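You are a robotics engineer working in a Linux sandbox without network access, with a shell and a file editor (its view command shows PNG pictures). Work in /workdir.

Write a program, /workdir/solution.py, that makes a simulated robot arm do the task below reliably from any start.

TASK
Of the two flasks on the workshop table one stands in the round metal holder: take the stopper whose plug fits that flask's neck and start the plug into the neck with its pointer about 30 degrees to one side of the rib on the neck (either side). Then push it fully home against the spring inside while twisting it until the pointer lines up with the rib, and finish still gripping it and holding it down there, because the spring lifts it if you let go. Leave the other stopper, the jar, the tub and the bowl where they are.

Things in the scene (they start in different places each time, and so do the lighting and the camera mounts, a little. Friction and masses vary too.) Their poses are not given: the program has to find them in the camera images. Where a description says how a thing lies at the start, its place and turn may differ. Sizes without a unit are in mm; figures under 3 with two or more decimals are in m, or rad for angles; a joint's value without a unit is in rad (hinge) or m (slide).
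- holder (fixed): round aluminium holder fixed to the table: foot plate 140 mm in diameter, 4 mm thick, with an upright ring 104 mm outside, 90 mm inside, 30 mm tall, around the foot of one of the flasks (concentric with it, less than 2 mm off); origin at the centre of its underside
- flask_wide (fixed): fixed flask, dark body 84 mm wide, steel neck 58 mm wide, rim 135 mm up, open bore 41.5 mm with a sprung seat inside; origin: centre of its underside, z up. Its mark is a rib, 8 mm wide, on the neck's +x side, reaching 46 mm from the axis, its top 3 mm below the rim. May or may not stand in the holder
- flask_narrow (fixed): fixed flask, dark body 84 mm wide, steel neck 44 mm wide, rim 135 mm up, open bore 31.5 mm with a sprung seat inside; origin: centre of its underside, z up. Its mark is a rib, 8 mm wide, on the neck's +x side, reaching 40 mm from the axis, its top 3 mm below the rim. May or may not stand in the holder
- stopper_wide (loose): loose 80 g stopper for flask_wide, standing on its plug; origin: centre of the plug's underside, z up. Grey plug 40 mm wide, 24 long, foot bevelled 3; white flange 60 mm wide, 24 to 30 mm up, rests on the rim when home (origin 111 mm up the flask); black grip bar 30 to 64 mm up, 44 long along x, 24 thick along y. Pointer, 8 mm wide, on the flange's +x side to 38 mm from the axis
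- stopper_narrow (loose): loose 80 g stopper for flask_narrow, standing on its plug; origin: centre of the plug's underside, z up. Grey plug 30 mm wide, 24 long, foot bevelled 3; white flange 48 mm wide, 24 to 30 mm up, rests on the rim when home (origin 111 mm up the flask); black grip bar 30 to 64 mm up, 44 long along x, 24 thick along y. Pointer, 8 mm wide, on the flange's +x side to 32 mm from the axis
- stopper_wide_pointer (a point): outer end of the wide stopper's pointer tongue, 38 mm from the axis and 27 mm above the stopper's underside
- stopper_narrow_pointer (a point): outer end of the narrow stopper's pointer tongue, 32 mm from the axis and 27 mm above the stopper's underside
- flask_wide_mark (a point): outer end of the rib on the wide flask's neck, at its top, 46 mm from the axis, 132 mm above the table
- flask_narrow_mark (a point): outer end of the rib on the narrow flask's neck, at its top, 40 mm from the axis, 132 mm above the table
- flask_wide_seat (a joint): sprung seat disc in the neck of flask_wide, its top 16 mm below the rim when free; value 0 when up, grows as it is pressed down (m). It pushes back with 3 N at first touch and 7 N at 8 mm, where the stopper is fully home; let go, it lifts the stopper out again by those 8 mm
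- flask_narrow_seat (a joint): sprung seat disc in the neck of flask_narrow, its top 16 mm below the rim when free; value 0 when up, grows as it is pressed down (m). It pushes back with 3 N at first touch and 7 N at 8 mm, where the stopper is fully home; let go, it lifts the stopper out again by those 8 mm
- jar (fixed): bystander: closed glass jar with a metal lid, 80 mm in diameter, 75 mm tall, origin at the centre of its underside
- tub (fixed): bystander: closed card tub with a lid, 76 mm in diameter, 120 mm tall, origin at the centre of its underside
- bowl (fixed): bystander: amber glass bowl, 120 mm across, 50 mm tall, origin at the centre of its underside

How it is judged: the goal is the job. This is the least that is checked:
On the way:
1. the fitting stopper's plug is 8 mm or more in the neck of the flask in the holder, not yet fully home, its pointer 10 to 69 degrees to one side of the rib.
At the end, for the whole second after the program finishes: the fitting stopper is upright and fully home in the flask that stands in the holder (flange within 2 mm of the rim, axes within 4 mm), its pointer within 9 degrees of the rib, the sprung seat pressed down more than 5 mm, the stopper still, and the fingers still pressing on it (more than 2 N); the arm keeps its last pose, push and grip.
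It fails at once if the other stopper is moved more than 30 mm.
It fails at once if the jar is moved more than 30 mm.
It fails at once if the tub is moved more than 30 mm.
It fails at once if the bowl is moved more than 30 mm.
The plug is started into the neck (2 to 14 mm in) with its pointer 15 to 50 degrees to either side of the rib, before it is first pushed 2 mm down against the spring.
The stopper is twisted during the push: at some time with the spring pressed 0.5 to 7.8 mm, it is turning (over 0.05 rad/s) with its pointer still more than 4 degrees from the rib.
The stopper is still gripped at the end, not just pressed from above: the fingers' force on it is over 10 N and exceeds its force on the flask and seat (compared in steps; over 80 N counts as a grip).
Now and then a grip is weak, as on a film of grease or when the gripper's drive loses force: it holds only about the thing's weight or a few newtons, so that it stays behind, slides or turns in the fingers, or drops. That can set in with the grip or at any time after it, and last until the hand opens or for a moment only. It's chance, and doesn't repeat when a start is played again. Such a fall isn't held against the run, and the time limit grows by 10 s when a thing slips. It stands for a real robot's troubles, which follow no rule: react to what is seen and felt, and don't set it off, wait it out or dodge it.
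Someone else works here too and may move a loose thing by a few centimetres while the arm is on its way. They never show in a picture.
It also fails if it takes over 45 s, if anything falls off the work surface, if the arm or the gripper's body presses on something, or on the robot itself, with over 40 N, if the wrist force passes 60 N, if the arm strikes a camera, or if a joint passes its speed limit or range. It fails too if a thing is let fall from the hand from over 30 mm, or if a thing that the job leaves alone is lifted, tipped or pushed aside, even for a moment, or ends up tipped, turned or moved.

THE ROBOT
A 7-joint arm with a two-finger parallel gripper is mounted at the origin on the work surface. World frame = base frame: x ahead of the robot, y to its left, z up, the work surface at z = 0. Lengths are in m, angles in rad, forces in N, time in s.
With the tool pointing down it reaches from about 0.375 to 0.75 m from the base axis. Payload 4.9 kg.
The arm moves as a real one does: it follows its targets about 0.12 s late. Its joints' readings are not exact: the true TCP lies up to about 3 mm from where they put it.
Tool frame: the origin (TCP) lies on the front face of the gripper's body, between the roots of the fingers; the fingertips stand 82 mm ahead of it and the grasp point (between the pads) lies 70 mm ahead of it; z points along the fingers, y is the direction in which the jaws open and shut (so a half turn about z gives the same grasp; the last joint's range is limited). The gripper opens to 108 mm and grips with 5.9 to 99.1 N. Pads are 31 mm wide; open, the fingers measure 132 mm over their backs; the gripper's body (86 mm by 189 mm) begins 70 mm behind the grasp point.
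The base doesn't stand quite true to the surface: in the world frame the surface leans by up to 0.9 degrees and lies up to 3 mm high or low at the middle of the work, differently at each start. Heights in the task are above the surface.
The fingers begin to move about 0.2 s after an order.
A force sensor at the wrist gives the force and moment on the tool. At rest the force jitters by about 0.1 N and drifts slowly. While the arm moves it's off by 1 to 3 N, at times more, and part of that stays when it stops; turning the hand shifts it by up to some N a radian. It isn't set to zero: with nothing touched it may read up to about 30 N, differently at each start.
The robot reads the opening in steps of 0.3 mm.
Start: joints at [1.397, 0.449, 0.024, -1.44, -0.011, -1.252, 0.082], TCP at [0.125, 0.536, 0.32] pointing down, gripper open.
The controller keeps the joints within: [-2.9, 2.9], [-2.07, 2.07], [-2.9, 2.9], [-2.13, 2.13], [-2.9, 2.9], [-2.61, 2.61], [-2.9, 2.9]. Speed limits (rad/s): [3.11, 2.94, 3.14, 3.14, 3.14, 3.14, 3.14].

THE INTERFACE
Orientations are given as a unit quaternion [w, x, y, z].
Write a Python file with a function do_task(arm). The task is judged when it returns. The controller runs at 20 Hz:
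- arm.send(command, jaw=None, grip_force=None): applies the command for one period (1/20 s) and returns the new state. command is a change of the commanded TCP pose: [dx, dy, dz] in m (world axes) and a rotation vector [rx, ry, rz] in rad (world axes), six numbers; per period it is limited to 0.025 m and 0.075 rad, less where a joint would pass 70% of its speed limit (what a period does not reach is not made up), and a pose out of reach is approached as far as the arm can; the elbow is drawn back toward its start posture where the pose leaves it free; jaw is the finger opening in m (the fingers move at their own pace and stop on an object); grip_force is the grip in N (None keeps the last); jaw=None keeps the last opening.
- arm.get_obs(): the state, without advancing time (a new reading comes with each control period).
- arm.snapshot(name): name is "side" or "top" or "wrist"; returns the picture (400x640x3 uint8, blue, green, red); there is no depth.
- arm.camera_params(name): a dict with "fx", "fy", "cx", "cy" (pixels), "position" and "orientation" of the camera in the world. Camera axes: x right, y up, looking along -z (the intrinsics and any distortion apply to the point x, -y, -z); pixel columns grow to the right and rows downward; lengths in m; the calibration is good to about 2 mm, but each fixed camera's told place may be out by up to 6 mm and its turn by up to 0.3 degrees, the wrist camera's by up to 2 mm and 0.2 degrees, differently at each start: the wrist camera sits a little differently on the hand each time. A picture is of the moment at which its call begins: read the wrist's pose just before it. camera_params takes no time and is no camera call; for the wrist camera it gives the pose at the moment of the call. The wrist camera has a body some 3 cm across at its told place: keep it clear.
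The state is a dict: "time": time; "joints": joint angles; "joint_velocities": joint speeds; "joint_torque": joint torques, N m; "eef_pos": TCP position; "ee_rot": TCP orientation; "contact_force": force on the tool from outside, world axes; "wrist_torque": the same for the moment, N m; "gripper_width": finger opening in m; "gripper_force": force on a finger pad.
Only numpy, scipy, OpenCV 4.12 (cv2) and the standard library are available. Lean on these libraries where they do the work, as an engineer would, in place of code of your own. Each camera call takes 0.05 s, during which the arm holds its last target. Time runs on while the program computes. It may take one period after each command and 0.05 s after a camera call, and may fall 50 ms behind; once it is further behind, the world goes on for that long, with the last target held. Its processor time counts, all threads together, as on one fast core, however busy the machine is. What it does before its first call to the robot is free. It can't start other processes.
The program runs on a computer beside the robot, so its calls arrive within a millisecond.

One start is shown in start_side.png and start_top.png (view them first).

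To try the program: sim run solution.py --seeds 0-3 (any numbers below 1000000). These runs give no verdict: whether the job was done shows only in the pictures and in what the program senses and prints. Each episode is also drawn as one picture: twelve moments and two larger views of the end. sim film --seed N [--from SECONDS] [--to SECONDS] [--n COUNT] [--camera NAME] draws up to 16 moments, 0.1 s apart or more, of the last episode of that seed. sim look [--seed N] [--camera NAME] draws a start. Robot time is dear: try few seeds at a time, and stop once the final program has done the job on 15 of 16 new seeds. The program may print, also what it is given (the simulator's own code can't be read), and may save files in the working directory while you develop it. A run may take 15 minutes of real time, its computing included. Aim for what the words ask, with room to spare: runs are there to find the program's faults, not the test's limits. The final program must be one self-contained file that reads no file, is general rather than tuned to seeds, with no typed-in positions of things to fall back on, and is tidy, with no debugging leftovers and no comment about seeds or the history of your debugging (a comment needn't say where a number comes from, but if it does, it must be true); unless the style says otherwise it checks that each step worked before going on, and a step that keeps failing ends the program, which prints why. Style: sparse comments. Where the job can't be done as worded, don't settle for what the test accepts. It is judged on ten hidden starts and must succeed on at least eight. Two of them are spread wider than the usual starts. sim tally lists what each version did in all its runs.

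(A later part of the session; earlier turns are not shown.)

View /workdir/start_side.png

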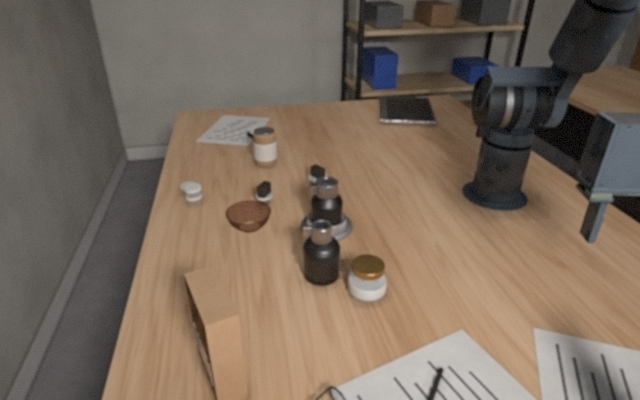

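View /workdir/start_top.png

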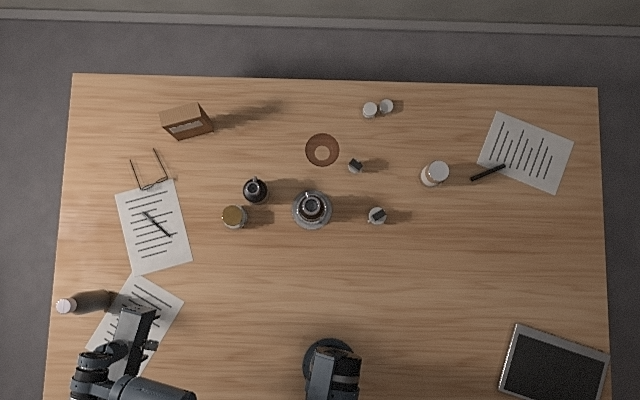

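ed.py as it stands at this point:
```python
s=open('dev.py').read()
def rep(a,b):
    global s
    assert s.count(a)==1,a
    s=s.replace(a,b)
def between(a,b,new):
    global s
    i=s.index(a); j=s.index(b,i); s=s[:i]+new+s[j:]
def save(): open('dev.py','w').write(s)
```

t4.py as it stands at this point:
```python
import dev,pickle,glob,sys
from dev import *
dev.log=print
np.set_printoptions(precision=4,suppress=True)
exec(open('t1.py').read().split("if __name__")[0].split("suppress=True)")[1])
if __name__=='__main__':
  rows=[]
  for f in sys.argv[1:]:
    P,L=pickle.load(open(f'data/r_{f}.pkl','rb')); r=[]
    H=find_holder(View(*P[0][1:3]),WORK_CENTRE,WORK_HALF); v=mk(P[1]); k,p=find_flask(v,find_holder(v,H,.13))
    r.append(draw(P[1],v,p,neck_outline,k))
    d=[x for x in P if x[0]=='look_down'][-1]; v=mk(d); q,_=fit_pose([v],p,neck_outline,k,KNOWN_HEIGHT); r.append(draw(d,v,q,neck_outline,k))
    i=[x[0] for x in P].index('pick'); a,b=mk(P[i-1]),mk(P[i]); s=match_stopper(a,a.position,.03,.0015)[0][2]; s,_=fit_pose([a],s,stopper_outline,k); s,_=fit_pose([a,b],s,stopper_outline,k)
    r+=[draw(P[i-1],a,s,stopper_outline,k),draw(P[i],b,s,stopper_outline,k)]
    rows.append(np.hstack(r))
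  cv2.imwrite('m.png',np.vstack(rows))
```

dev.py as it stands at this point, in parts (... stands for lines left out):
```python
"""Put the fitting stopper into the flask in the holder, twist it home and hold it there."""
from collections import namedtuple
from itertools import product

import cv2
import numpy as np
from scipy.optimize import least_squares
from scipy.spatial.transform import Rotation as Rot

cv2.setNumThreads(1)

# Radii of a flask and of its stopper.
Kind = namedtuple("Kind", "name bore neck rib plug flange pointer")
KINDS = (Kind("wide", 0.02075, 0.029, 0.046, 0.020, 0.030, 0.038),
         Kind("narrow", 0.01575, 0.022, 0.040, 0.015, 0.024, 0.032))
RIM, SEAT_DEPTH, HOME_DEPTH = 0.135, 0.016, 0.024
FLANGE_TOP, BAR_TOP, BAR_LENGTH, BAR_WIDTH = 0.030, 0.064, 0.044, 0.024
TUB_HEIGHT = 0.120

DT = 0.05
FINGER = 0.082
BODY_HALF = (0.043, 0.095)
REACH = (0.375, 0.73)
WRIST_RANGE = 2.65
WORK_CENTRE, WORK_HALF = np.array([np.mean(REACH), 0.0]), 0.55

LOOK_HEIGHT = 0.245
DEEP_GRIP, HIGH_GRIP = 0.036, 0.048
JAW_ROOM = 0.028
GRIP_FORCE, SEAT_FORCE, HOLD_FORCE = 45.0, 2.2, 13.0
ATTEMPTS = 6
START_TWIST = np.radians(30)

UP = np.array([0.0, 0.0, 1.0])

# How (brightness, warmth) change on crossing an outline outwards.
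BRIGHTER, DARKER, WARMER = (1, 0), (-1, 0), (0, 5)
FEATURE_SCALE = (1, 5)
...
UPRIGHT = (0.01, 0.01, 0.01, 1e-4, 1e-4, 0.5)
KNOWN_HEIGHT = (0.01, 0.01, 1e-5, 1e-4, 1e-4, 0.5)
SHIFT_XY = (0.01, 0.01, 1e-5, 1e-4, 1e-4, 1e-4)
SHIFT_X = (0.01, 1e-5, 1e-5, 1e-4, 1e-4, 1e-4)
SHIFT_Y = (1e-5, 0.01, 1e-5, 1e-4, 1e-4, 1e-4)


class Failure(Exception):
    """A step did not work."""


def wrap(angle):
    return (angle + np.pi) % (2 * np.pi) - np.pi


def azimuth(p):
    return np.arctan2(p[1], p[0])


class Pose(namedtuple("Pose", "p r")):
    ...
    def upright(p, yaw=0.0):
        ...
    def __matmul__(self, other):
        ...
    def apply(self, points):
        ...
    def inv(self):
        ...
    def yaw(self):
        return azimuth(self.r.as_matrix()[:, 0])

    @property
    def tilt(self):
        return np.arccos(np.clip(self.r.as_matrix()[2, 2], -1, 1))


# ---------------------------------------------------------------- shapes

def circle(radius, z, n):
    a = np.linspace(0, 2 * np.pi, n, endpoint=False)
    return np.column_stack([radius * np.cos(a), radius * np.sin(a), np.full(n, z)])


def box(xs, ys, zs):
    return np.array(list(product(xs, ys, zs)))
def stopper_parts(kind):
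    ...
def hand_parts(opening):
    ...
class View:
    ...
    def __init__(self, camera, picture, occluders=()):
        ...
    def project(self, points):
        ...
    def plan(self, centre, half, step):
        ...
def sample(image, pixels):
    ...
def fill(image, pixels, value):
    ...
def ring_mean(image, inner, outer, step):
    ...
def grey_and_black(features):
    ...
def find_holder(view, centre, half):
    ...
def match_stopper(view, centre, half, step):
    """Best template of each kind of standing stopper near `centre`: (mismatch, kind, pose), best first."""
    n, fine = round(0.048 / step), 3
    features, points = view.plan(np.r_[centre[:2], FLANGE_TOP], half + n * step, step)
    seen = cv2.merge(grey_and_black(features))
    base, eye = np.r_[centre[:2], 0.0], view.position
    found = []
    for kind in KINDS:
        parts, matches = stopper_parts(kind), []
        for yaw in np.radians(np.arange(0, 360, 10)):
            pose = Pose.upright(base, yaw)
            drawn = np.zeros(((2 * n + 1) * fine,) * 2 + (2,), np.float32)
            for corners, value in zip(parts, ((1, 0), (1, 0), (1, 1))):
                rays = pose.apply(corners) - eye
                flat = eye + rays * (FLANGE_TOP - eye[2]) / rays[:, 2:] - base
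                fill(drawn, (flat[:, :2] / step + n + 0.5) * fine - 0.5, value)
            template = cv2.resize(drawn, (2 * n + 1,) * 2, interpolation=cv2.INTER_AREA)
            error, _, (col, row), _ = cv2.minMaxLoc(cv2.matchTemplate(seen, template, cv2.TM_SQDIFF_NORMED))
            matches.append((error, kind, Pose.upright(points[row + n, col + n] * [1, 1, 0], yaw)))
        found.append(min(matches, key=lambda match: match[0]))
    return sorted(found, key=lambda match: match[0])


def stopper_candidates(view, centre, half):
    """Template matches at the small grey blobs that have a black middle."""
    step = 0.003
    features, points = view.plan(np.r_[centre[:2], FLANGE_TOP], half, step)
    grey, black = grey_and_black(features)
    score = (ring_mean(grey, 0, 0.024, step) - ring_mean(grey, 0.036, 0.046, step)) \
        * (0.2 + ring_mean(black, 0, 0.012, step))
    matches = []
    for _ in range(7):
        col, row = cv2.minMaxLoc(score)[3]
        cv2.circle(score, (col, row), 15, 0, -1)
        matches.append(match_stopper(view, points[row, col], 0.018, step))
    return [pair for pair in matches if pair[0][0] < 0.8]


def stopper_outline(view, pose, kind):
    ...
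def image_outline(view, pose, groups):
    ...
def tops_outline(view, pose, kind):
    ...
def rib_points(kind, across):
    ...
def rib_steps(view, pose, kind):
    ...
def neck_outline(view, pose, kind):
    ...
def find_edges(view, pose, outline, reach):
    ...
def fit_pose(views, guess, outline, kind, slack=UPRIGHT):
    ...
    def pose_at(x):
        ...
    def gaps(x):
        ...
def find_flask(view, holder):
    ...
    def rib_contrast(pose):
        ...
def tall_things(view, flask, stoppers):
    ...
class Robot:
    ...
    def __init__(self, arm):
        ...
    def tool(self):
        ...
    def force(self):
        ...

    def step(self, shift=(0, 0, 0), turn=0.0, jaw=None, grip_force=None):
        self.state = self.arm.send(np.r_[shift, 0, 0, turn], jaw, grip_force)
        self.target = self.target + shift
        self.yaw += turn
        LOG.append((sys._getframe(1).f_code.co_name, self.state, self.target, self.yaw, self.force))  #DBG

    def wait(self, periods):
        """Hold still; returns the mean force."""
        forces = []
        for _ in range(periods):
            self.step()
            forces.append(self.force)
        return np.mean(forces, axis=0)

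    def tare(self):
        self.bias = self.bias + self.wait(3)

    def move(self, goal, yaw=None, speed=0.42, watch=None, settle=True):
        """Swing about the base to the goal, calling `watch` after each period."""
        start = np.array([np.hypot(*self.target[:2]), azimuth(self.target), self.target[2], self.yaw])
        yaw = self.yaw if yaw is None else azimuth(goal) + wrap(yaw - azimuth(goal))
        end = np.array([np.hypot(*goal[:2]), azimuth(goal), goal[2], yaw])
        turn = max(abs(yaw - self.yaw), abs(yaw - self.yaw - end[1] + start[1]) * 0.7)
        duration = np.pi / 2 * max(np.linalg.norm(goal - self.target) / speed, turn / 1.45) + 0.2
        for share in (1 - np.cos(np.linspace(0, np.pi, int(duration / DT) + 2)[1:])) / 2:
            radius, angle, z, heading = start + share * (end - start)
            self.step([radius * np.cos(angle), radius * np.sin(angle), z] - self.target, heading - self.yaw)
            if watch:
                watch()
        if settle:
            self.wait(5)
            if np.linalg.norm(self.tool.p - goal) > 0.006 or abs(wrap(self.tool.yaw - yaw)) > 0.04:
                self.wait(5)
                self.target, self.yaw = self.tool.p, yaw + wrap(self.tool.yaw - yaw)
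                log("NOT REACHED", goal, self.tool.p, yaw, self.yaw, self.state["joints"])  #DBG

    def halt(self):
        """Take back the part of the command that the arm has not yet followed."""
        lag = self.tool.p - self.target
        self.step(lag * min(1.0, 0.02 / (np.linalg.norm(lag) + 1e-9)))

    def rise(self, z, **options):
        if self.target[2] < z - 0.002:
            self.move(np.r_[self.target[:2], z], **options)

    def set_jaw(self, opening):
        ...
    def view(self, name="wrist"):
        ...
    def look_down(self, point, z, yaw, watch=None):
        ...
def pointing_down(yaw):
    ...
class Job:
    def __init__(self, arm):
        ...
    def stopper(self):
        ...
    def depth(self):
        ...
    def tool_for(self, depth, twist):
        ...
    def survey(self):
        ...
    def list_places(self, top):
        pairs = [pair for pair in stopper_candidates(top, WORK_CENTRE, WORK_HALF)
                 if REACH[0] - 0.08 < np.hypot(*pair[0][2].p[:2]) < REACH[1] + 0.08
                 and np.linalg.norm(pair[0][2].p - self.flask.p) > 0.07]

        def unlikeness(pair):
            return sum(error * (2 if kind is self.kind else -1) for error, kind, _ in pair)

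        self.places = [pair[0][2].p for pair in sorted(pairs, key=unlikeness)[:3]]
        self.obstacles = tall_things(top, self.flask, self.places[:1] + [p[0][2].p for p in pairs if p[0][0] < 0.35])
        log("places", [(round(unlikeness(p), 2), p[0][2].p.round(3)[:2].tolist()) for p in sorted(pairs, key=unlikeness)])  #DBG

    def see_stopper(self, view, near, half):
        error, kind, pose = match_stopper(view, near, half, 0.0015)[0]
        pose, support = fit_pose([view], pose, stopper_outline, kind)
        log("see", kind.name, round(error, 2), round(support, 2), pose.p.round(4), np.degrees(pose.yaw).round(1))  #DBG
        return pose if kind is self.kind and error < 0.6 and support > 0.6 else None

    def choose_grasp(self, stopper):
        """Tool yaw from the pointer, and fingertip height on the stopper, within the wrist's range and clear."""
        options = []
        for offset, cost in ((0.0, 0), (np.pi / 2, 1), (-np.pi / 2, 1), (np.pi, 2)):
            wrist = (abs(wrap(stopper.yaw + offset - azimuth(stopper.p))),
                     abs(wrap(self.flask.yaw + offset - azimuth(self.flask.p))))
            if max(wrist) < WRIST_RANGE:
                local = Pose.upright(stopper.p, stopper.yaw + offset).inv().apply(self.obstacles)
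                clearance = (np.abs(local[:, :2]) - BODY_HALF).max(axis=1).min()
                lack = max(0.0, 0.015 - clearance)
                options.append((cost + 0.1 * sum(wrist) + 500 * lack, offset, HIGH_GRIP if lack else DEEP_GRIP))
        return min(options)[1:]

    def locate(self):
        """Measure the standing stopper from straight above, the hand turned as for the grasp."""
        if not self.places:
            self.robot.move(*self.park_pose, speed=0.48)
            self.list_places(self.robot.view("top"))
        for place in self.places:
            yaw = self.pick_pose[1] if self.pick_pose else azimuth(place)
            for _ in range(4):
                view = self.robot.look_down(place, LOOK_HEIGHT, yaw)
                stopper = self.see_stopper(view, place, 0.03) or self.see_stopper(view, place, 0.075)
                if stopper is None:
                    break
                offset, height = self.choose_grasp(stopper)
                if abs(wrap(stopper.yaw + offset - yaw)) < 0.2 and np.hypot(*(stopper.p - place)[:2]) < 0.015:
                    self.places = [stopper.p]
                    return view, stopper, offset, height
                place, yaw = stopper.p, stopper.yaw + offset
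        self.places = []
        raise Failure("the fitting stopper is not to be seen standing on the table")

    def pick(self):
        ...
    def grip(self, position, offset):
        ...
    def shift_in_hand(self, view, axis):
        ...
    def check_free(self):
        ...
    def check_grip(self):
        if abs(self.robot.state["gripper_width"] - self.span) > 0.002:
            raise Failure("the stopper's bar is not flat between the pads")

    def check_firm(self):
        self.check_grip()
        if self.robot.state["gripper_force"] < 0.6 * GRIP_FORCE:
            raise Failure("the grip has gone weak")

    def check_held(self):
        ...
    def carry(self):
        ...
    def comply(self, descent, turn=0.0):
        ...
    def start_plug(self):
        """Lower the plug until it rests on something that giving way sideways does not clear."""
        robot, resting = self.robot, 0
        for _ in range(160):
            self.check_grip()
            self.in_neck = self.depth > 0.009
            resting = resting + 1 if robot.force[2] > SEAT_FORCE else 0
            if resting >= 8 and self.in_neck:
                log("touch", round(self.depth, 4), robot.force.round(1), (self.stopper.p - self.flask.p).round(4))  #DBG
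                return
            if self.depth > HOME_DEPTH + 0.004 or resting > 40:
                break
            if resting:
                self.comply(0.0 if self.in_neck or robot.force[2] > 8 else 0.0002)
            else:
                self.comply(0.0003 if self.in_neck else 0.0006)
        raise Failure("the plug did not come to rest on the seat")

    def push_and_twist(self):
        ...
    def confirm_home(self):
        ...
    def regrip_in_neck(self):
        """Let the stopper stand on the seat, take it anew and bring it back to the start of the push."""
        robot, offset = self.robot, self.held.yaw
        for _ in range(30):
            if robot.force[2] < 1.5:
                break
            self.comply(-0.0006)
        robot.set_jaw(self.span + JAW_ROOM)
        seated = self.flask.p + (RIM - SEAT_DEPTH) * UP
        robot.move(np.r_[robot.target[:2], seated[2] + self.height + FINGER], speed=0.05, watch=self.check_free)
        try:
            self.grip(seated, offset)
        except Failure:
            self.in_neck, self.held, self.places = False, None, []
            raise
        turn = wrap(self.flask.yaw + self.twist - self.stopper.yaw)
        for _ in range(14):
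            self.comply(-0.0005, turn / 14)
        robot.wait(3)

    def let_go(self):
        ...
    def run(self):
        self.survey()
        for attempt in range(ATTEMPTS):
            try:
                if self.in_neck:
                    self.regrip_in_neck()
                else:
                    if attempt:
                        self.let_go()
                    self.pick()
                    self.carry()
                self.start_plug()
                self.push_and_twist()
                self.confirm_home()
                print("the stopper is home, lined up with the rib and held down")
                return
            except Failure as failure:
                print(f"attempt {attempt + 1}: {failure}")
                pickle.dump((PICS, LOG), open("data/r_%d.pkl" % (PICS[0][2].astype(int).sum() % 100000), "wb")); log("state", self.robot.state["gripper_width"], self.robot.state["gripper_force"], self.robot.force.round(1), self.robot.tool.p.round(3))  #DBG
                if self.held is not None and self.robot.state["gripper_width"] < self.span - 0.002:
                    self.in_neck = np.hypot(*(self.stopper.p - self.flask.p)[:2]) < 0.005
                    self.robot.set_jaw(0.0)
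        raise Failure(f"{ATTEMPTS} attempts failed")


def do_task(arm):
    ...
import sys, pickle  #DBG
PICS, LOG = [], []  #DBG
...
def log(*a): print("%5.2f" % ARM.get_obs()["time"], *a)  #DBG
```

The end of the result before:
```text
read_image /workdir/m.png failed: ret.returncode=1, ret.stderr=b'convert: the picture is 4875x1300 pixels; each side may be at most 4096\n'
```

```bash
cd /workdir; python3 - <<'E'
from ed import *
rep("def wait(self, periods):","def wait(self, periods, watch=None):")
rep("            forces.append(self.force)\n","            forces.append(self.force)\n            if watch:\n                watch()\n")
between("        if settle:","    def halt",'''        if settle:
            self.wait(5, watch)
            if np.linalg.norm(self.tool.p - goal) > 0.006 or np.linalg.norm(self.turn_error(yaw)) > 0.03:
                self.resync()
                log("NOT REACHED", goal, self.tool.p, yaw, self.yaw, self.state["joints"])  #DBG

    def turn_error(self, yaw):
        return (pointing_down(yaw) * self.tool.r.inv()).as_rotvec()

    def resync(self):
        """Go on from where the arm really is, with the tool plumb, after it fell short of a goal."""
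        self.wait(5)
        self.target, self.yaw = self.tool.p, self.yaw + wrap(self.tool.yaw - self.yaw)
        self.state = self.arm.send(np.r_[0, 0, 0, self.turn_error(self.yaw)])

''')
between("        error, kind, pose = match_stopper(view, near","    def choose_grasp",'''        best, second = match_stopper(view, near, half, 0.0015)
        if best.kind is not self.kind:
            if np.linalg.norm(best.pose.p - second.pose.p) < 0.03:
                return None
            best = second
        pose, support = fit_pose([view], best.pose, stopper_outline, self.kind)
        log("see", round(best.error, 2), round(support, 2), pose.p.round(4), np.degrees(pose.yaw).round(1))  #DBG
        return pose if best.error < 0.35 and support > 0.6 else None

''')
rep('RIM, SEAT_DEPTH, HOME_DEPTH = ','Match = namedtuple("Match", "error kind pose")\n\nRIM, SEAT_DEPTH, HOME_DEPTH = ')
rep("matches.append((error, kind,","matches.append(Match(error, kind,")
s2=None
rep("min(matches, key=lambda match: match[0])","min(matches, key=lambda match: match.error)")
rep("sorted(found, key=lambda match: match[0])","sorted(found, key=lambda match: match.error)")
rep("Best template of each kind of standing stopper near `centre`: (mismatch, kind, pose), best first.","The best Match of each kind of standing stopper near `centre`, the better one first.")
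rep("if pair[0][0] < 0.8]","if pair[0].error < 0.8]")
between("        pairs = [pair for","        log(\"places\"",'''        pairs = [pair for pair in stopper_candidates(top, WORK_CENTRE, WORK_HALF)
                 if REACH[0] - 0.08 < np.hypot(*pair[0].pose.p[:2]) < REACH[1] + 0.08
                 and np.linalg.norm(pair[0].pose.p - self.flask.p) > 0.07]

        def unlikeness(pair):
            return sum(match.error * (2 if match.kind is self.kind else -1) for match in pair)

        self.places = [best.pose.p for best, _ in sorted(pairs, key=unlikeness)[:3]]
        stoppers = self.places[:1] + [best.pose.p for best, _ in pairs if best.error < 0.35]
        self.obstacles = tall_things(top, self.flask, stoppers)
''')
between("\n    @property\n    def tilt","\n\n# ---------------------------------------------------------------- shapes","")
save()
E
cat > t6.py <<'E'
from t4 import *
for f in glob.glob('data/r_*'):
    P,L=pickle.load(open(f,'rb')); v=mk(P[1]); print([round(m.error,2) for m in match_stopper(v,v.position,.075,.0015)],end=' ')
E
python3 t6.py
cat dev.py - > reach.py <<'E'
def do_task(arm):
    global ARM; ARM=arm
    r=Robot(arm)
    for rad,z in((.37,.28),(.34,.245),(.37,.12),(.34,.12),(.4,.28),(.74,.28),(.77,.245),(.8,.245),(.6,.28)):
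        a=1.35 if rad<.5 and 0 else (-1.0 if rad<.5 else -0.9)
        g=np.array([rad*np.cos(a),rad*np.sin(a),z]); r.move(g,a); log(rad,z,(r.tool.p-g).round(4),r.turn_error(a).round(3),r.state['joints'].round(2))
E
cat dev.py - > inj1.py <<'E'
_c=Job.choose_grasp
def cg(self,s):
    ok=max(abs(wrap(s.yaw+np.pi-azimuth(s.p))),abs(wrap(self.flask.yaw+np.pi-azimuth(self.flask.p))))<WRIST_RANGE
    return (np.pi if ok else _c(self,s)[0]),HIGH_GRIP
Job.choose_grasp=cg
_h=Job.check_held; N=[0]
def ch(self):
    _h(self); N[0]+=1
    if N[0]==1:
        r=self.robot; r.set_jaw(.035); r.move(r.target+.03*UP); r.set_jaw(0.)
Job.check_held=ch
E
sim run reach.py --seeds 5; sim run inj1.py --seeds 5
```

```text
[0.98, 1.0] [0.97, 1.0] [1.0, 1.0] [0.99, 1.0] [0.99, 1.0] [0.94, 1.0] [0.91, 1.0] [0.98, 1.0] [0.97, 1.0] [1.0, 1.0] [0.98, 1.0] [0.94, 1.0] [0.9, 1.0] [0.99, 1.0] [0.98, 1.0] seed 5: ran (12.75 s)
  peaks (forces smoothed over 0.04 s; joint_speed as a share of its limit): {'wrist_N': 2.94, 'joint_speed': 0.6}
  printed:
     3.65 0.37 0.28 [-0.0004  0.0043  0.0005] [-0.     0.    -0.001] [-0.38  0.29 -0.6  -1.9   0.19 -1.01 -0.07]
     4.30 0.34 0.245 [-0.0005  0.0036  0.001 ] [ 0.001  0.001 -0.001] [-0.37  0.27 -0.59 -2.03  0.19 -0.89 -0.06]
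     5.25 0.37 0.12 [-0.0012  0.0038  0.0009] [ 0.    -0.     0.001] [-0.57  0.56 -0.42 -2.09  0.41 -0.57 -0.29]
     5.85 0.34 0.12 [-0.0001  0.0044  0.0007] [ 0.     0.001 -0.002] [-0.44  0.6  -0.6  -2.12  0.61 -0.59 -0.48]
     6.95 0.4 0.28 [-0.0008  0.0043  0.0003] [-0.001  0.     0.   ] [-0.34  0.42 -0.74 -1.79  0.32 -1.05 -0.19]
     8.70 0.74 0.28 [-0.0012  0.0038 -0.0001] [-0.    -0.     0.001] [-0.81  0.96 -0.11 -0.64  0.09 -1.54  0.02]
     9.35 0.77 0.245 [-0.0011  0.0041  0.0001] [-0.    -0.001  0.   ] [-0.85  1.06 -0.   -0.52  0.   -1.57  0.05]
    10.25 NOT REACHED [ 0.49728797 -0.62666153  0.245     ] [ 0.49654634 -0.62153492  0.24721857] -0.9000000000000001 -0.8960004237624488 [-0.87436454  1.1959031   0.31896146 -0.16471238 -0.30569778 -1.78735895
      0.07357883]
    10.25 0.8 0.245 [-0.0007  0.0051  0.0022] [ 0.003 -0.001 -0.004] [-0.87  1.2   0.32 -0.16 -0.31 -1.79  0.07]
    11.45 0.6 0.28 [ 0.0006 -0.0004 -0.0015] [-0.001 -0.    -0.001] [-0.85  0.58  0.03 -1.34 -0.02 -1.22  0.08]
seed 5 drawn, picture: /workdir/pics/film_22_5.png
1 run
seed 5: ran (30.7 s, 0.5 s of it while the program computed)
  peaks (forces smoothed over 0.04 s; joint_speed as a share of its limit): {'wrist_N': 13.53, 'joint_speed': 0.34}
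  printed:
     2.50 flask [0.51, 0.15] 0.96 0.11 0.02 wide [ 0.5556  0.1629 -0.001 ] -60.0
     2.79 places [(-0.01, [0.526, -0.03]), (0.58, [0.568, 0.357]), (0.62, [0.546, -0.123])]
     4.05 see 0.06 0.94 [ 0.5282 -0.0342 -0.0005] -151.3
     5.28 see 0.05 0.91 [ 0.529  -0.0334  0.0005] -151.2
     6.92 again [ 0.0011  0.0007 -0.    ] -152.2 0.91 3.141592653589793 0.048
     6.92 both [ 0.529  -0.0334 -0.0007] -151.7
     9.07 held [0.0002 0.0026 0.13  ] [-0.0003  0.4898] [ 0.1  0.  -0.6]
     9.82 check_held 0.0 0.51 44.9
    attempt 1: the stopper's bar is not flat between the pads
    11.62 state 0.000578 0.0 [ 0.1 -0.1 -0.1] [ 0.529 -0.033  0.175]
    14.40 see 0.05 0.97 [ 0.5289 -0.0321  0.0009] -151.9
    16.05 again [ 0.0013  0.0008 -0.    ] -151.9 0.9 3.141592653589793 0.048
    16.05 both [ 0.5289 -0.0321 -0.0006] -151.3
    18.20 held [0.0001 0.0025 0.1303] [0.0001 0.4898] [ 0.2 -0.1 -0.1]
    18.95 check_held 0.0 0.51 44.9
    21.70 check_held 0.0001 0.51 44.9
    21.70 flask2 [ 0.5555  0.165  -0.001 ] -60.5 0.92
    25.95 touch 0.0135 [0.1 0.5 3.2] [ 0.0006 -0.0001  0.1215]
    28.35 pushed 0.007
    29.35 home 0.0206 [-1.5 -0.3 13.8] [0.0008 0.0009 0.1144] 44.9 -0.0
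    the stopper is home, lined up with the rib and held down
    data/r_61576.pkl
seed 5 drawn, picture: /workdir/pics/film_23_5.png
1 run
```

```bash
cd /workdir; python3 - <<'E'
from ed import *
rep("REACH = (0.375, 0.73)","REACH = (0.36, 0.75)")
rep("""        turn = max(abs(yaw - self.yaw), abs(yaw - self.yaw - end[1] + start[1]) * 0.7)
        duration = np.pi / 2 * max(np.linalg.norm(goal - self.target) / speed, turn / 1.45) + 0.2
""","""        stretch, swing, climb, turn = end - start
        length = np.linalg.norm([stretch, swing * max(start[0], end[0]), climb])
        duration = np.pi / 2 * max(length / speed, abs(turn) / TURN_SPEED, abs(turn - swing) / WRIST_SPEED) + 0.2
""")
rep("WRIST_RANGE = 2.65","WRIST_RANGE, WRIST_SPEED, TURN_SPEED = 2.65, 2.0, 1.45")
rep("speed=0.42","speed=0.46")
rep("*self.park_pose, speed=0.48","*self.park_pose")
rep("- goal) > 0.006","- goal) > 0.003")
rep('''    """A step did not work."""
''','''    """A step did not work."""


class NotHeld(Failure):
    """The jaw's opening does not match the stopper's bar."""
''')
rep('raise Failure("the stopper\'s bar is not flat','raise NotHeld("the stopper\'s bar is not flat')
rep("""        except Failure:
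            self.in_neck, self.held, self.places = False, None, []
""","""        except NotHeld:
            self.in_neck, self.held, self.places = False, None, []
            robot.set_jaw(self.span + JAW_ROOM)
            robot.rise(robot.target[2] + BAR_TOP, speed=0.2)
""")
rep("""            self.check_grip()
            self.in_neck = self.depth > 0.009
""","""            self.check_grip()
            self.in_neck = self.in_neck or self.depth > 0.009
            if self.depth > SEAT_DEPTH:
                self.check_firm()
""")
rep("        for attempt in range(ATTEMPTS):\n","        failures = Counter()\n        while True:\n")
rep("                    if attempt:\n","                    if failures:\n")
rep("""                print("the stopper is home, lined up with the rib and held down")
""","""                print(f"the {self.kind.name} stopper is home, {self.depth * 1000:.1f} mm in, "
                      f"lined up with the rib and held down with {self.robot.force[2]:.1f} N")
""")
rep("""                print(f"attempt {attempt + 1}: {failure}")
""","""                failures[str(failure)] += 1
                if failures[str(failure)] >= REPEATS or sum(failures.values()) >= ATTEMPTS:
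                    raise
                print(f"trying again at {self.robot.state['time']:.1f} s: {failure}")
""")
rep("""        raise Failure(f"{ATTEMPTS} attempts failed")
""","")
rep("""self.span - 0.002:
""","""self.span - 0.002:
                    # A stopper lost right over the neck has fallen into it.
""")
rep("ATTEMPTS = 6","ATTEMPTS, REPEATS = 6, 3")
rep("import namedtuple","import Counter, namedtuple")
save()
E
grep -v '#DBG' dev.py > solution.py; python3 -c "import solution"; sed -n '/^def tall_things/,$p' solution.py; sim run solution.py --seeds 100-107
```

```text
def tall_things(view, flask, stoppers):
    """Table points that may be taken up by something as high as the gripper's body."""
    step = 0.005
    features, points = view.plan(np.r_[WORK_CENTRE, TUB_HEIGHT], WORK_HALF, step)
    mask = (grey_and_black(features)[0] > 0.5).astype(np.uint8)
    mask = cv2.morphologyEx(mask, cv2.MORPH_OPEN, np.ones((5, 5))) > 0
    for centre, radius in [(flask.p, 0.08)] + [(p + FLANGE_TOP * UP, 0.045) for p in stoppers]:
        ray = centre - view.position
        seen_at = view.position + ray * (TUB_HEIGHT - view.position[2]) / ray[2]
        mask &= np.linalg.norm(points - seen_at, axis=-1) > radius
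    return np.vstack([points[mask], flask.apply(circle(0.046, RIM, 24))])


# ---------------------------------------------------------------- robot

class Robot:
    """The arm with its tool pointing down, commanded by position and yaw."""

    def __init__(self, arm):
        self.arm = arm
        self.state = arm.get_obs()
        self.target, self.yaw = self.tool.p, self.tool.yaw
        self.camera_offset = self.tool.inv().apply(arm.camera_params("wrist")["position"])
        self.bias = np.array(self.state["contact_force"])

    @property
    def tool(self):
        return Pose(np.array(self.state["eef_pos"]), Rot.from_quat(self.state["ee_rot"], scalar_first=True))

    @property
    def force(self):
        return self.state["contact_force"] - self.bias

    def step(self, shift=(0, 0, 0), turn=0.0, jaw=None, grip_force=None):
        self.state = self.arm.send(np.r_[shift, 0, 0, turn], jaw, grip_force)
        self.target = self.target + shift
        self.yaw += turn

    def wait(self, periods, watch=None):
        """Hold still; returns the mean force."""
        forces = []
        for _ in range(periods):
            self.step()
            forces.append(self.force)
            if watch:
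                watch()
        return np.mean(forces, axis=0)

    def tare(self):
        self.bias = self.bias + self.wait(3)

    def move(self, goal, yaw=None, speed=0.46, watch=None, settle=True):
        """Swing about the base to the goal, calling `watch` after each period."""
        start = np.array([np.hypot(*self.target[:2]), azimuth(self.target), self.target[2], self.yaw])
        yaw = self.yaw if yaw is None else azimuth(goal) + wrap(yaw - azimuth(goal))
        end = np.array([np.hypot(*goal[:2]), azimuth(goal), goal[2], yaw])
        stretch, swing, climb, turn = end - start
        length = np.linalg.norm([stretch, swing * max(start[0], end[0]), climb])
        duration = np.pi / 2 * max(length / speed, abs(turn) / TURN_SPEED, abs(turn - swing) / WRIST_SPEED) + 0.2
        for share in (1 - np.cos(np.linspace(0, np.pi, int(duration / DT) + 2)[1:])) / 2:
            radius, angle, z, heading = start + share * (end - start)
            self.step([radius * np.cos(angle), radius * np.sin(angle), z] - self.target, heading - self.yaw)
            if watch:
                watch()
        if settle:
            self.wait(5, watch)
            if np.linalg.norm(self.tool.p - goal) > 0.003 or np.linalg.norm(self.turn_error(yaw)) > 0.03:
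                self.resync()

    def turn_error(self, yaw):
        return (pointing_down(yaw) * self.tool.r.inv()).as_rotvec()

    def resync(self):
        """Go on from where the arm really is, with the tool plumb, after it fell short of a goal."""
        self.wait(5)
        self.target, self.yaw = self.tool.p, self.yaw + wrap(self.tool.yaw - self.yaw)
        self.state = self.arm.send(np.r_[0, 0, 0, self.turn_error(self.yaw)])

    def halt(self):
        """Take back the part of the command that the arm has not yet followed."""
        lag = self.tool.p - self.target
        self.step(lag * min(1.0, 0.02 / (np.linalg.norm(lag) + 1e-9)))

    def rise(self, z, **options):
        if self.target[2] < z - 0.002:
            self.move(np.r_[self.target[:2], z], **options)

    def set_jaw(self, opening):
        self.step(jaw=opening, grip_force=GRIP_FORCE)
        self.wait(4)
        widths = []
        while len(widths) < 4 or (np.ptp(widths[-3:]) > 0.0004 and len(widths) < 50):
            self.step()
            widths.append(self.state["gripper_width"])

    def view(self, name="wrist"):
        self.state = self.arm.get_obs()
        hand = [self.tool.apply(part) for part in hand_parts(self.state["gripper_width"])]
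        camera = self.arm.camera_params(name)
        picture = self.arm.snapshot(name)
        return View(camera, picture, hand if name == "wrist" else ())

    def look_down(self, point, z, yaw, watch=None):
        """View from the wrist camera, as nearly straight above the point as the arm's reach allows."""
        goal = (point - pointing_down(yaw).apply(self.camera_offset))[:2]
        goal *= np.clip(np.hypot(*goal), *REACH) / np.hypot(*goal)
        yaw = azimuth(goal) + np.clip(wrap(yaw - azimuth(goal)), -WRIST_RANGE, WRIST_RANGE)
        self.move(np.r_[goal, z], yaw, watch=watch)
        return self.view()


def pointing_down(yaw):
    return Rot.from_euler("xz", [np.pi, yaw])


# ---------------------------------------------------------------- the job

class Job:
    def __init__(self, arm):
        self.robot = Robot(arm)
        self.kind = self.flask = self.obstacles = None
        self.places = []        # where the stopper may be, likeliest first
        self.held = None        # the stopper's pose in the tool frame
        self.span = BAR_WIDTH   # size of the bar between the pads
        self.height = DEEP_GRIP
        self.twist = START_TWIST
        self.in_neck = False
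        self.pick_pose = self.first_sight = None
        self.park_pose = self.robot.target, self.robot.yaw

    @property
    def stopper(self):
        return self.robot.tool @ self.held

    @property
    def depth(self):
        return self.flask.p[2] + RIM - self.stopper.p[2]

    def tool_for(self, depth, twist):
        """Tool position and yaw that put the held plug `depth` into the neck, `twist` from the rib."""
        yaw = self.flask.yaw + twist + self.held.yaw
        return self.flask.p + (RIM - depth) * UP - pointing_down(yaw).apply(self.held.p), yaw

    def survey(self):
        robot = self.robot
        top = robot.view("top")
        holder = find_holder(top, WORK_CENTRE, WORK_HALF)
        for turn in (0.0, 0.6, -0.6):
            view = robot.look_down(holder, LOOK_HEIGHT, azimuth(holder) + turn)
            try:
                holder = find_holder(view, holder, 0.13)
                self.kind, self.flask = find_flask(view, holder)
                break
            except Failure as failure:
                print(f"looking again: {failure}")
        else:
            raise Failure("the flask in the holder could not be measured")
        self.list_places(top)

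    def list_places(self, top):
        pairs = [pair for pair in stopper_candidates(top, WORK_CENTRE, WORK_HALF)
                 if REACH[0] - 0.08 < np.hypot(*pair[0].pose.p[:2]) < REACH[1] + 0.08
                 and np.linalg.norm(pair[0].pose.p - self.flask.p) > 0.07]

        def unlikeness(pair):
            return sum(match.error * (2 if match.kind is self.kind else -1) for match in pair)

        self.places = [best.pose.p for best, _ in sorted(pairs, key=unlikeness)[:3]]
        stoppers = self.places[:1] + [best.pose.p for best, _ in pairs if best.error < 0.35]
        self.obstacles = tall_things(top, self.flask, stoppers)

    def see_stopper(self, view, near, half):
        best, second = match_stopper(view, near, half, 0.0015)
        if best.kind is not self.kind:
            if np.linalg.norm(best.pose.p - second.pose.p) < 0.03:
                return None
            best = second
        pose, support = fit_pose([view], best.pose, stopper_outline, self.kind)
        return pose if best.error < 0.35 and support > 0.6 else None

    def choose_grasp(self, stopper):
        """Tool yaw from the pointer, and fingertip height on the stopper, within the wrist's range and clear."""
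        options = []
        for offset, cost in ((0.0, 0), (np.pi / 2, 1), (-np.pi / 2, 1), (np.pi, 2)):
            wrist = (abs(wrap(stopper.yaw + offset - azimuth(stopper.p))),
                     abs(wrap(self.flask.yaw + offset - azimuth(self.flask.p))))
            if max(wrist) < WRIST_RANGE:
                local = Pose.upright(stopper.p, stopper.yaw + offset).inv().apply(self.obstacles)
                clearance = (np.abs(local[:, :2]) - BODY_HALF).max(axis=1).min()
                lack = max(0.0, 0.015 - clearance)
                options.append((cost + 0.1 * sum(wrist) + 500 * lack, offset, HIGH_GRIP if lack else DEEP_GRIP))
        return min(options)[1:]

    def locate(self):
        """Measure the standing stopper from straight above, the hand turned as for the grasp."""
        if not self.places:
            self.robot.move(*self.park_pose)
            self.list_places(self.robot.view("top"))
        for place in self.places:
            yaw = self.pick_pose[1] if self.pick_pose else azimuth(place)
            for _ in range(4):
                view = self.robot.look_down(place, LOOK_HEIGHT, yaw)
                stopper = self.see_stopper(view, place, 0.03) or self.see_stopper(view, place, 0.075)
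                if stopper is None:
                    break
                offset, height = self.choose_grasp(stopper)
                if abs(wrap(stopper.yaw + offset - yaw)) < 0.2 and np.hypot(*(stopper.p - place)[:2]) < 0.015:
                    self.places = [stopper.p]
                    return view, stopper, offset, height
                place, yaw = stopper.p, stopper.yaw + offset
        self.places = []
        raise Failure("the fitting stopper is not to be seen standing on the table")

    def pick(self):
        robot = self.robot
        above, stopper, offset, self.height = self.locate()
        self.span = BAR_LENGTH if abs(np.sin(offset)) > 0.5 else BAR_WIDTH
        robot.step(jaw=self.span + JAW_ROOM)
        robot.move(np.r_[stopper.p[:2], LOOK_HEIGHT], stopper.yaw + offset, settle=False)
        robot.tare()
        robot.move(np.r_[stopper.p[:2], BAR_TOP + FINGER + 0.016], speed=0.3, watch=self.check_free)
        view = robot.view()
        again, support = fit_pose([view], stopper, tops_outline, self.kind, KNOWN_HEIGHT)
        if support < 0.5 or np.linalg.norm(again.p - stopper.p) > 0.005:
            raise Failure("the stopper has been moved")
        stopper, _ = fit_pose([above, view], stopper, tops_outline, self.kind)
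        self.places = [stopper.p]
        robot.tare()
        self.pick_pose = stopper.p + (self.height + FINGER) * UP, stopper.yaw + offset
        robot.move(*self.pick_pose, speed=0.06, watch=self.check_free)
        self.grip(stopper.p, offset)
        robot.move(robot.target + 0.015 * UP, speed=0.1, watch=self.check_firm)
        self.check_held()

    def grip(self, position, offset):
        """Close on the bar. The pads square it and centre it, so only that shift is measured."""
        robot = self.robot
        robot.set_jaw(0.0)
        self.held = robot.tool.inv() @ Pose.upright(position, robot.tool.yaw - offset)
        self.check_firm()
        if not self.in_neck:
            view = robot.view()
            self.held.p[1] += np.clip(self.shift_in_hand(view, 1)[0], -0.0025, 0.0025)
            self.first_sight = self.shift_in_hand(view, 0)

    def shift_in_hand(self, view, axis):
        """How far the stopper appears shifted along the tool's x (0) or y (1), and the fit's support."""
        slack = (SHIFT_X, SHIFT_Y)[axis if self.span == BAR_WIDTH else 1 - axis]
        seen, support = fit_pose([view], self.stopper, stopper_outline, self.kind, slack)
        return self.robot.tool.r.inv().apply(seen.p - self.stopper.p)[axis], support

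    def check_free(self):
        if np.linalg.norm(self.robot.force) > 9:
            self.robot.halt()
            raise Failure("the hand met something on its way")

    def check_grip(self):
        if abs(self.robot.state["gripper_width"] - self.span) > 0.002:
            raise NotHeld("the stopper's bar is not flat between the pads")

    def check_firm(self):
        self.check_grip()
        if self.robot.state["gripper_force"] < 0.6 * GRIP_FORCE:
            raise Failure("the grip has gone weak")

    def check_held(self):
        shift, support = self.shift_in_hand(self.robot.view(), 0)
        if abs(shift - self.first_sight[0]) > 0.0025 or support < 0.35 * self.first_sight[1]:
            raise Failure("the stopper has slipped in the fingers")

    def carry(self):
        robot = self.robot
        goal, yaw = self.tool_for(0.0, 0.0)
        self.twist = -np.copysign(START_TWIST, wrap(yaw - azimuth(goal)))
        goal, yaw = self.tool_for(-0.025, self.twist)
        robot.rise(goal[2], speed=0.3, watch=self.check_firm, settle=False)
        view = robot.look_down(self.flask.p, goal[2], yaw, self.check_grip)
        self.check_held()
        flask, support = fit_pose([view], self.flask, neck_outline, self.kind, KNOWN_HEIGHT)
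        if support > 0.6:
            self.flask = flask
        robot.move(*self.tool_for(-0.02, self.twist), speed=0.2, watch=self.check_grip)
        goal, _ = self.tool_for(0.0, self.twist)
        for _ in range(10):
            robot.step(np.r_[0.15 * (goal - robot.tool.p)[:2], -0.001])
        robot.tare()

    def comply(self, descent, turn=0.0):
        """One period downwards, giving way to sideways forces."""
        side = self.robot.force[:2]
        size = np.linalg.norm(side)
        self.robot.step(np.r_[side / (size + 1e-9) * np.clip((size - 0.7) * 3.5e-5, 0, 3e-4), -descent], turn)

    def start_plug(self):
        """Lower the plug until it rests on something that giving way sideways does not clear."""
        robot, resting = self.robot, 0
        for _ in range(160):
            self.check_grip()
            self.in_neck = self.in_neck or self.depth > 0.009
            if self.depth > SEAT_DEPTH:
                self.check_firm()
            resting = resting + 1 if robot.force[2] > SEAT_FORCE else 0
            if resting >= 8 and self.in_neck:
                return
            if self.depth > HOME_DEPTH + 0.004 or resting > 40:
                break
            if resting:
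                self.comply(0.0 if self.in_neck or robot.force[2] > 8 else 0.0002)
            else:
                self.comply(0.0003 if self.in_neck else 0.0006)
        raise Failure("the plug did not come to rest on the seat")

    def push_and_twist(self):
        """Push against the spring, turning in step with the travel, until the flange stops on the rim."""
        robot, start = self.robot, self.depth
        aligned = robot.yaw + wrap(self.flask.yaw - self.stopper.yaw)
        twist = robot.yaw - aligned
        for _ in range(90):
            self.check_firm()
            travel = self.depth - start
            stopped = robot.force[2] > HOLD_FORCE
            if stopped and travel < 0.003 and self.depth < SEAT_DEPTH:
                raise Failure("the plug is jammed")
            if stopped and abs(robot.yaw - aligned) < 1e-3:
                return
            if travel > HOME_DEPTH - SEAT_DEPTH + 0.003:
                raise Failure("the stopper slides in the fingers")
            wanted = aligned if stopped else aligned + twist * np.clip(1 - travel / 0.0055, 0, 1)
            descent = 0.0 if stopped else 0.0002 if travel < 0.006 else 0.00012
            self.comply(descent, np.clip(wanted - robot.yaw, -0.03, 0.03))
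        raise Failure("the stopper did not get home")

    def confirm_home(self):
        robot = self.robot
        for _ in range(14):
            self.comply(np.clip((HOLD_FORCE + 1 - robot.force[2]) * 1e-5, -1e-4, 1e-4))
        before, push = self.depth, robot.wait(6)[2]
        self.check_firm()
        if push < HOLD_FORCE - 2.5 or abs(self.depth - before) > 0.0004 or self.depth < HOME_DEPTH - 0.006:
            raise Failure("the stopper is not held firmly on the rim")
        if abs(wrap(self.flask.yaw - self.stopper.yaw)) > np.radians(4):
            raise Failure("the pointer is not on the rib")

    def regrip_in_neck(self):
        """Let the stopper stand on the seat, take it anew and bring it back to the start of the push."""
        robot, offset = self.robot, self.held.yaw
        for _ in range(30):
            if robot.force[2] < 1.5:
                break
            self.comply(-0.0006)
        robot.set_jaw(self.span + JAW_ROOM)
        seated = self.flask.p + (RIM - SEAT_DEPTH) * UP
        robot.move(np.r_[robot.target[:2], seated[2] + self.height + FINGER], speed=0.05, watch=self.check_free)
        try:
            self.grip(seated, offset)
        except NotHeld:
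            self.in_neck, self.held, self.places = False, None, []
            robot.set_jaw(self.span + JAW_ROOM)
            robot.rise(robot.target[2] + BAR_TOP, speed=0.2)
            raise
        turn = wrap(self.flask.yaw + self.twist - self.stopper.yaw)
        for _ in range(14):
            self.comply(-0.0005, turn / 14)
        robot.wait(3)

    def let_go(self):
        """Stand a stopper that is still in the hand back where it was, and clear the table."""
        robot = self.robot
        if self.held is not None and robot.state["gripper_width"] > BAR_WIDTH / 2:
            place, yaw = self.pick_pose
            if np.hypot(*(robot.target - place)[:2]) > 0.005:
                robot.rise(place[2] + RIM + 0.04, settle=False)
                robot.move(np.r_[place[:2], robot.target[2]], yaw, settle=False)
            robot.move(np.r_[place[:2], min(robot.target[2], place[2] + 0.03)], speed=0.25)
            robot.tare()
            while robot.force[2] < 3 and robot.target[2] > place[2] - 0.002:
                robot.step(-0.0008 * UP)
        elif self.held is not None:
            self.places = [self.stopper.p * [1, 1, 0]]
        self.held = None
        robot.set_jaw(self.span + JAW_ROOM)
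        robot.rise(LOOK_HEIGHT, speed=0.3, settle=False)

    def run(self):
        self.survey()
        failures = Counter()
        while True:
            try:
                if self.in_neck:
                    self.regrip_in_neck()
                else:
                    if failures:
                        self.let_go()
                    self.pick()
                    self.carry()
                self.start_plug()
                self.push_and_twist()
                self.confirm_home()
                print(f"the {self.kind.name} stopper is home, {self.depth * 1000:.1f} mm in, "
                      f"lined up with the rib and held down with {self.robot.force[2]:.1f} N")
                return
            except Failure as failure:
                failures[str(failure)] += 1
                if failures[str(failure)] >= REPEATS or sum(failures.values()) >= ATTEMPTS:
                    raise
                print(f"trying again at {self.robot.state['time']:.1f} s: {failure}")
                if self.held is not None and self.robot.state["gripper_width"] < self.span - 0.002:
                    # A stopper lost right over the neck has fallen into it.
                    self.in_neck = np.hypot(*(self.stopper.p - self.flask.p)[:2]) < 0.005
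                    self.robot.set_jaw(0.0)


def do_task(arm):
    try:
        Job(arm).run()
    except Failure as failure:
        print(f"giving up: {failure}")
seed 100: ran (20.12 s, 0.37 s of it while the program computed)
  peaks (forces smoothed over 0.04 s; joint_speed as a share of its limit): {'wrist_N': 13.01, 'joint_speed': 0.23}
  printed:
    the wide stopper is home, 22.2 mm in, lined up with the rib and held down with 13.6 N
seed 101: ran (25.8 s, 0.45 s of it while the program computed)
  peaks (forces smoothed over 0.04 s; joint_speed as a share of its limit): {'wrist_N': 13.74, 'joint_speed': 0.41}
  printed:
    the narrow stopper is home, 23.4 mm in, lined up with the rib and held down with 14.0 N
seed 102: ran (31.97 s, 0.47 s of it while the program computed)
  peaks (forces smoothed over 0.04 s; joint_speed as a share of its limit): {'wrist_N': 28.16, 'joint_speed': 0.54}; upsets: ['stopper_wide was moved 26 mm at 4.8 s']
  printed:
    trying again at 11.0 s: the grip has gone weak
    the narrow stopper is home, 26.1 mm in, lined up with the rib and held down with 13.5 N
seed 103: ran (22.98 s, 0.43 s of it while the program computed)
  peaks (forces smoothed over 0.04 s; joint_speed as a share of its limit): {'wrist_N': 14.47, 'joint_speed': 0.39}; upsets: ['stopper_wide was moved 18 mm at 3.8 s']
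  printed:
    the wide stopper is home, 19.5 mm in, lined up with the rib and held down with 14.5 N
seed 104: ran (25.08 s, 0.43 s of it while the program computed)
  peaks (forces smoothed over 0.04 s; joint_speed as a share of its limit): {'wrist_N': 13.53, 'joint_speed': 0.38}
  printed:
    looking again: the flask's neck and rib are not clearly seen
    the wide stopper is home, 20.3 mm in, lined up with the rib and held down with 13.8 N
seed 105: ran (23.58 s, 0.43 s of it while the program computed)
  peaks (forces smoothed over 0.04 s; joint_speed as a share of its limit): {'wrist_N': 12.3, 'joint_speed': 0.54}; upsets: ['stopper_wide was moved 29 mm at 6.5 s']
  printed:
    the narrow stopper is home, 26.2 mm in, lined up with the rib and held down with 13.4 N
seed 106: ran (25.23 s, 0.43 s of it while the program computed)
  peaks (forces smoothed over 0.04 s; joint_speed as a share of its limit): {'wrist_N': 14.26, 'joint_speed': 0.49}
  printed:
    the wide stopper is home, 21.8 mm in, lined up with the rib and held down with 13.2 N
seed 107: ran (23.77 s, 0.47 s of it while the program computed)
  peaks (forces smoothed over 0.04 s; joint_speed as a share of its limit): {'wrist_N': 14.7, 'joint_speed': 0.23}
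  printed:
    the narrow stopper is home, 24.4 mm in, lined up with the rib and held down with 13.9 N
seed 100 drawn, picture: /workdir/pics/film_31_100.png
seed 101 drawn, picture: /workdir/pics/film_31_101.png
seed 102 drawn, picture: /workdir/pics/film_31_102.png
seed 103 drawn, picture: /workdir/pics/film_31_103.png
seed 104 drawn, picture: /workdir/pics/film_31_104.png
seed 105 drawn, picture: /workdir/pics/film_31_105.png
seed 106 drawn, picture: /workdir/pics/film_31_106.png
seed 107 drawn, picture: /workdir/pics/film_31_107.png
8 run
```

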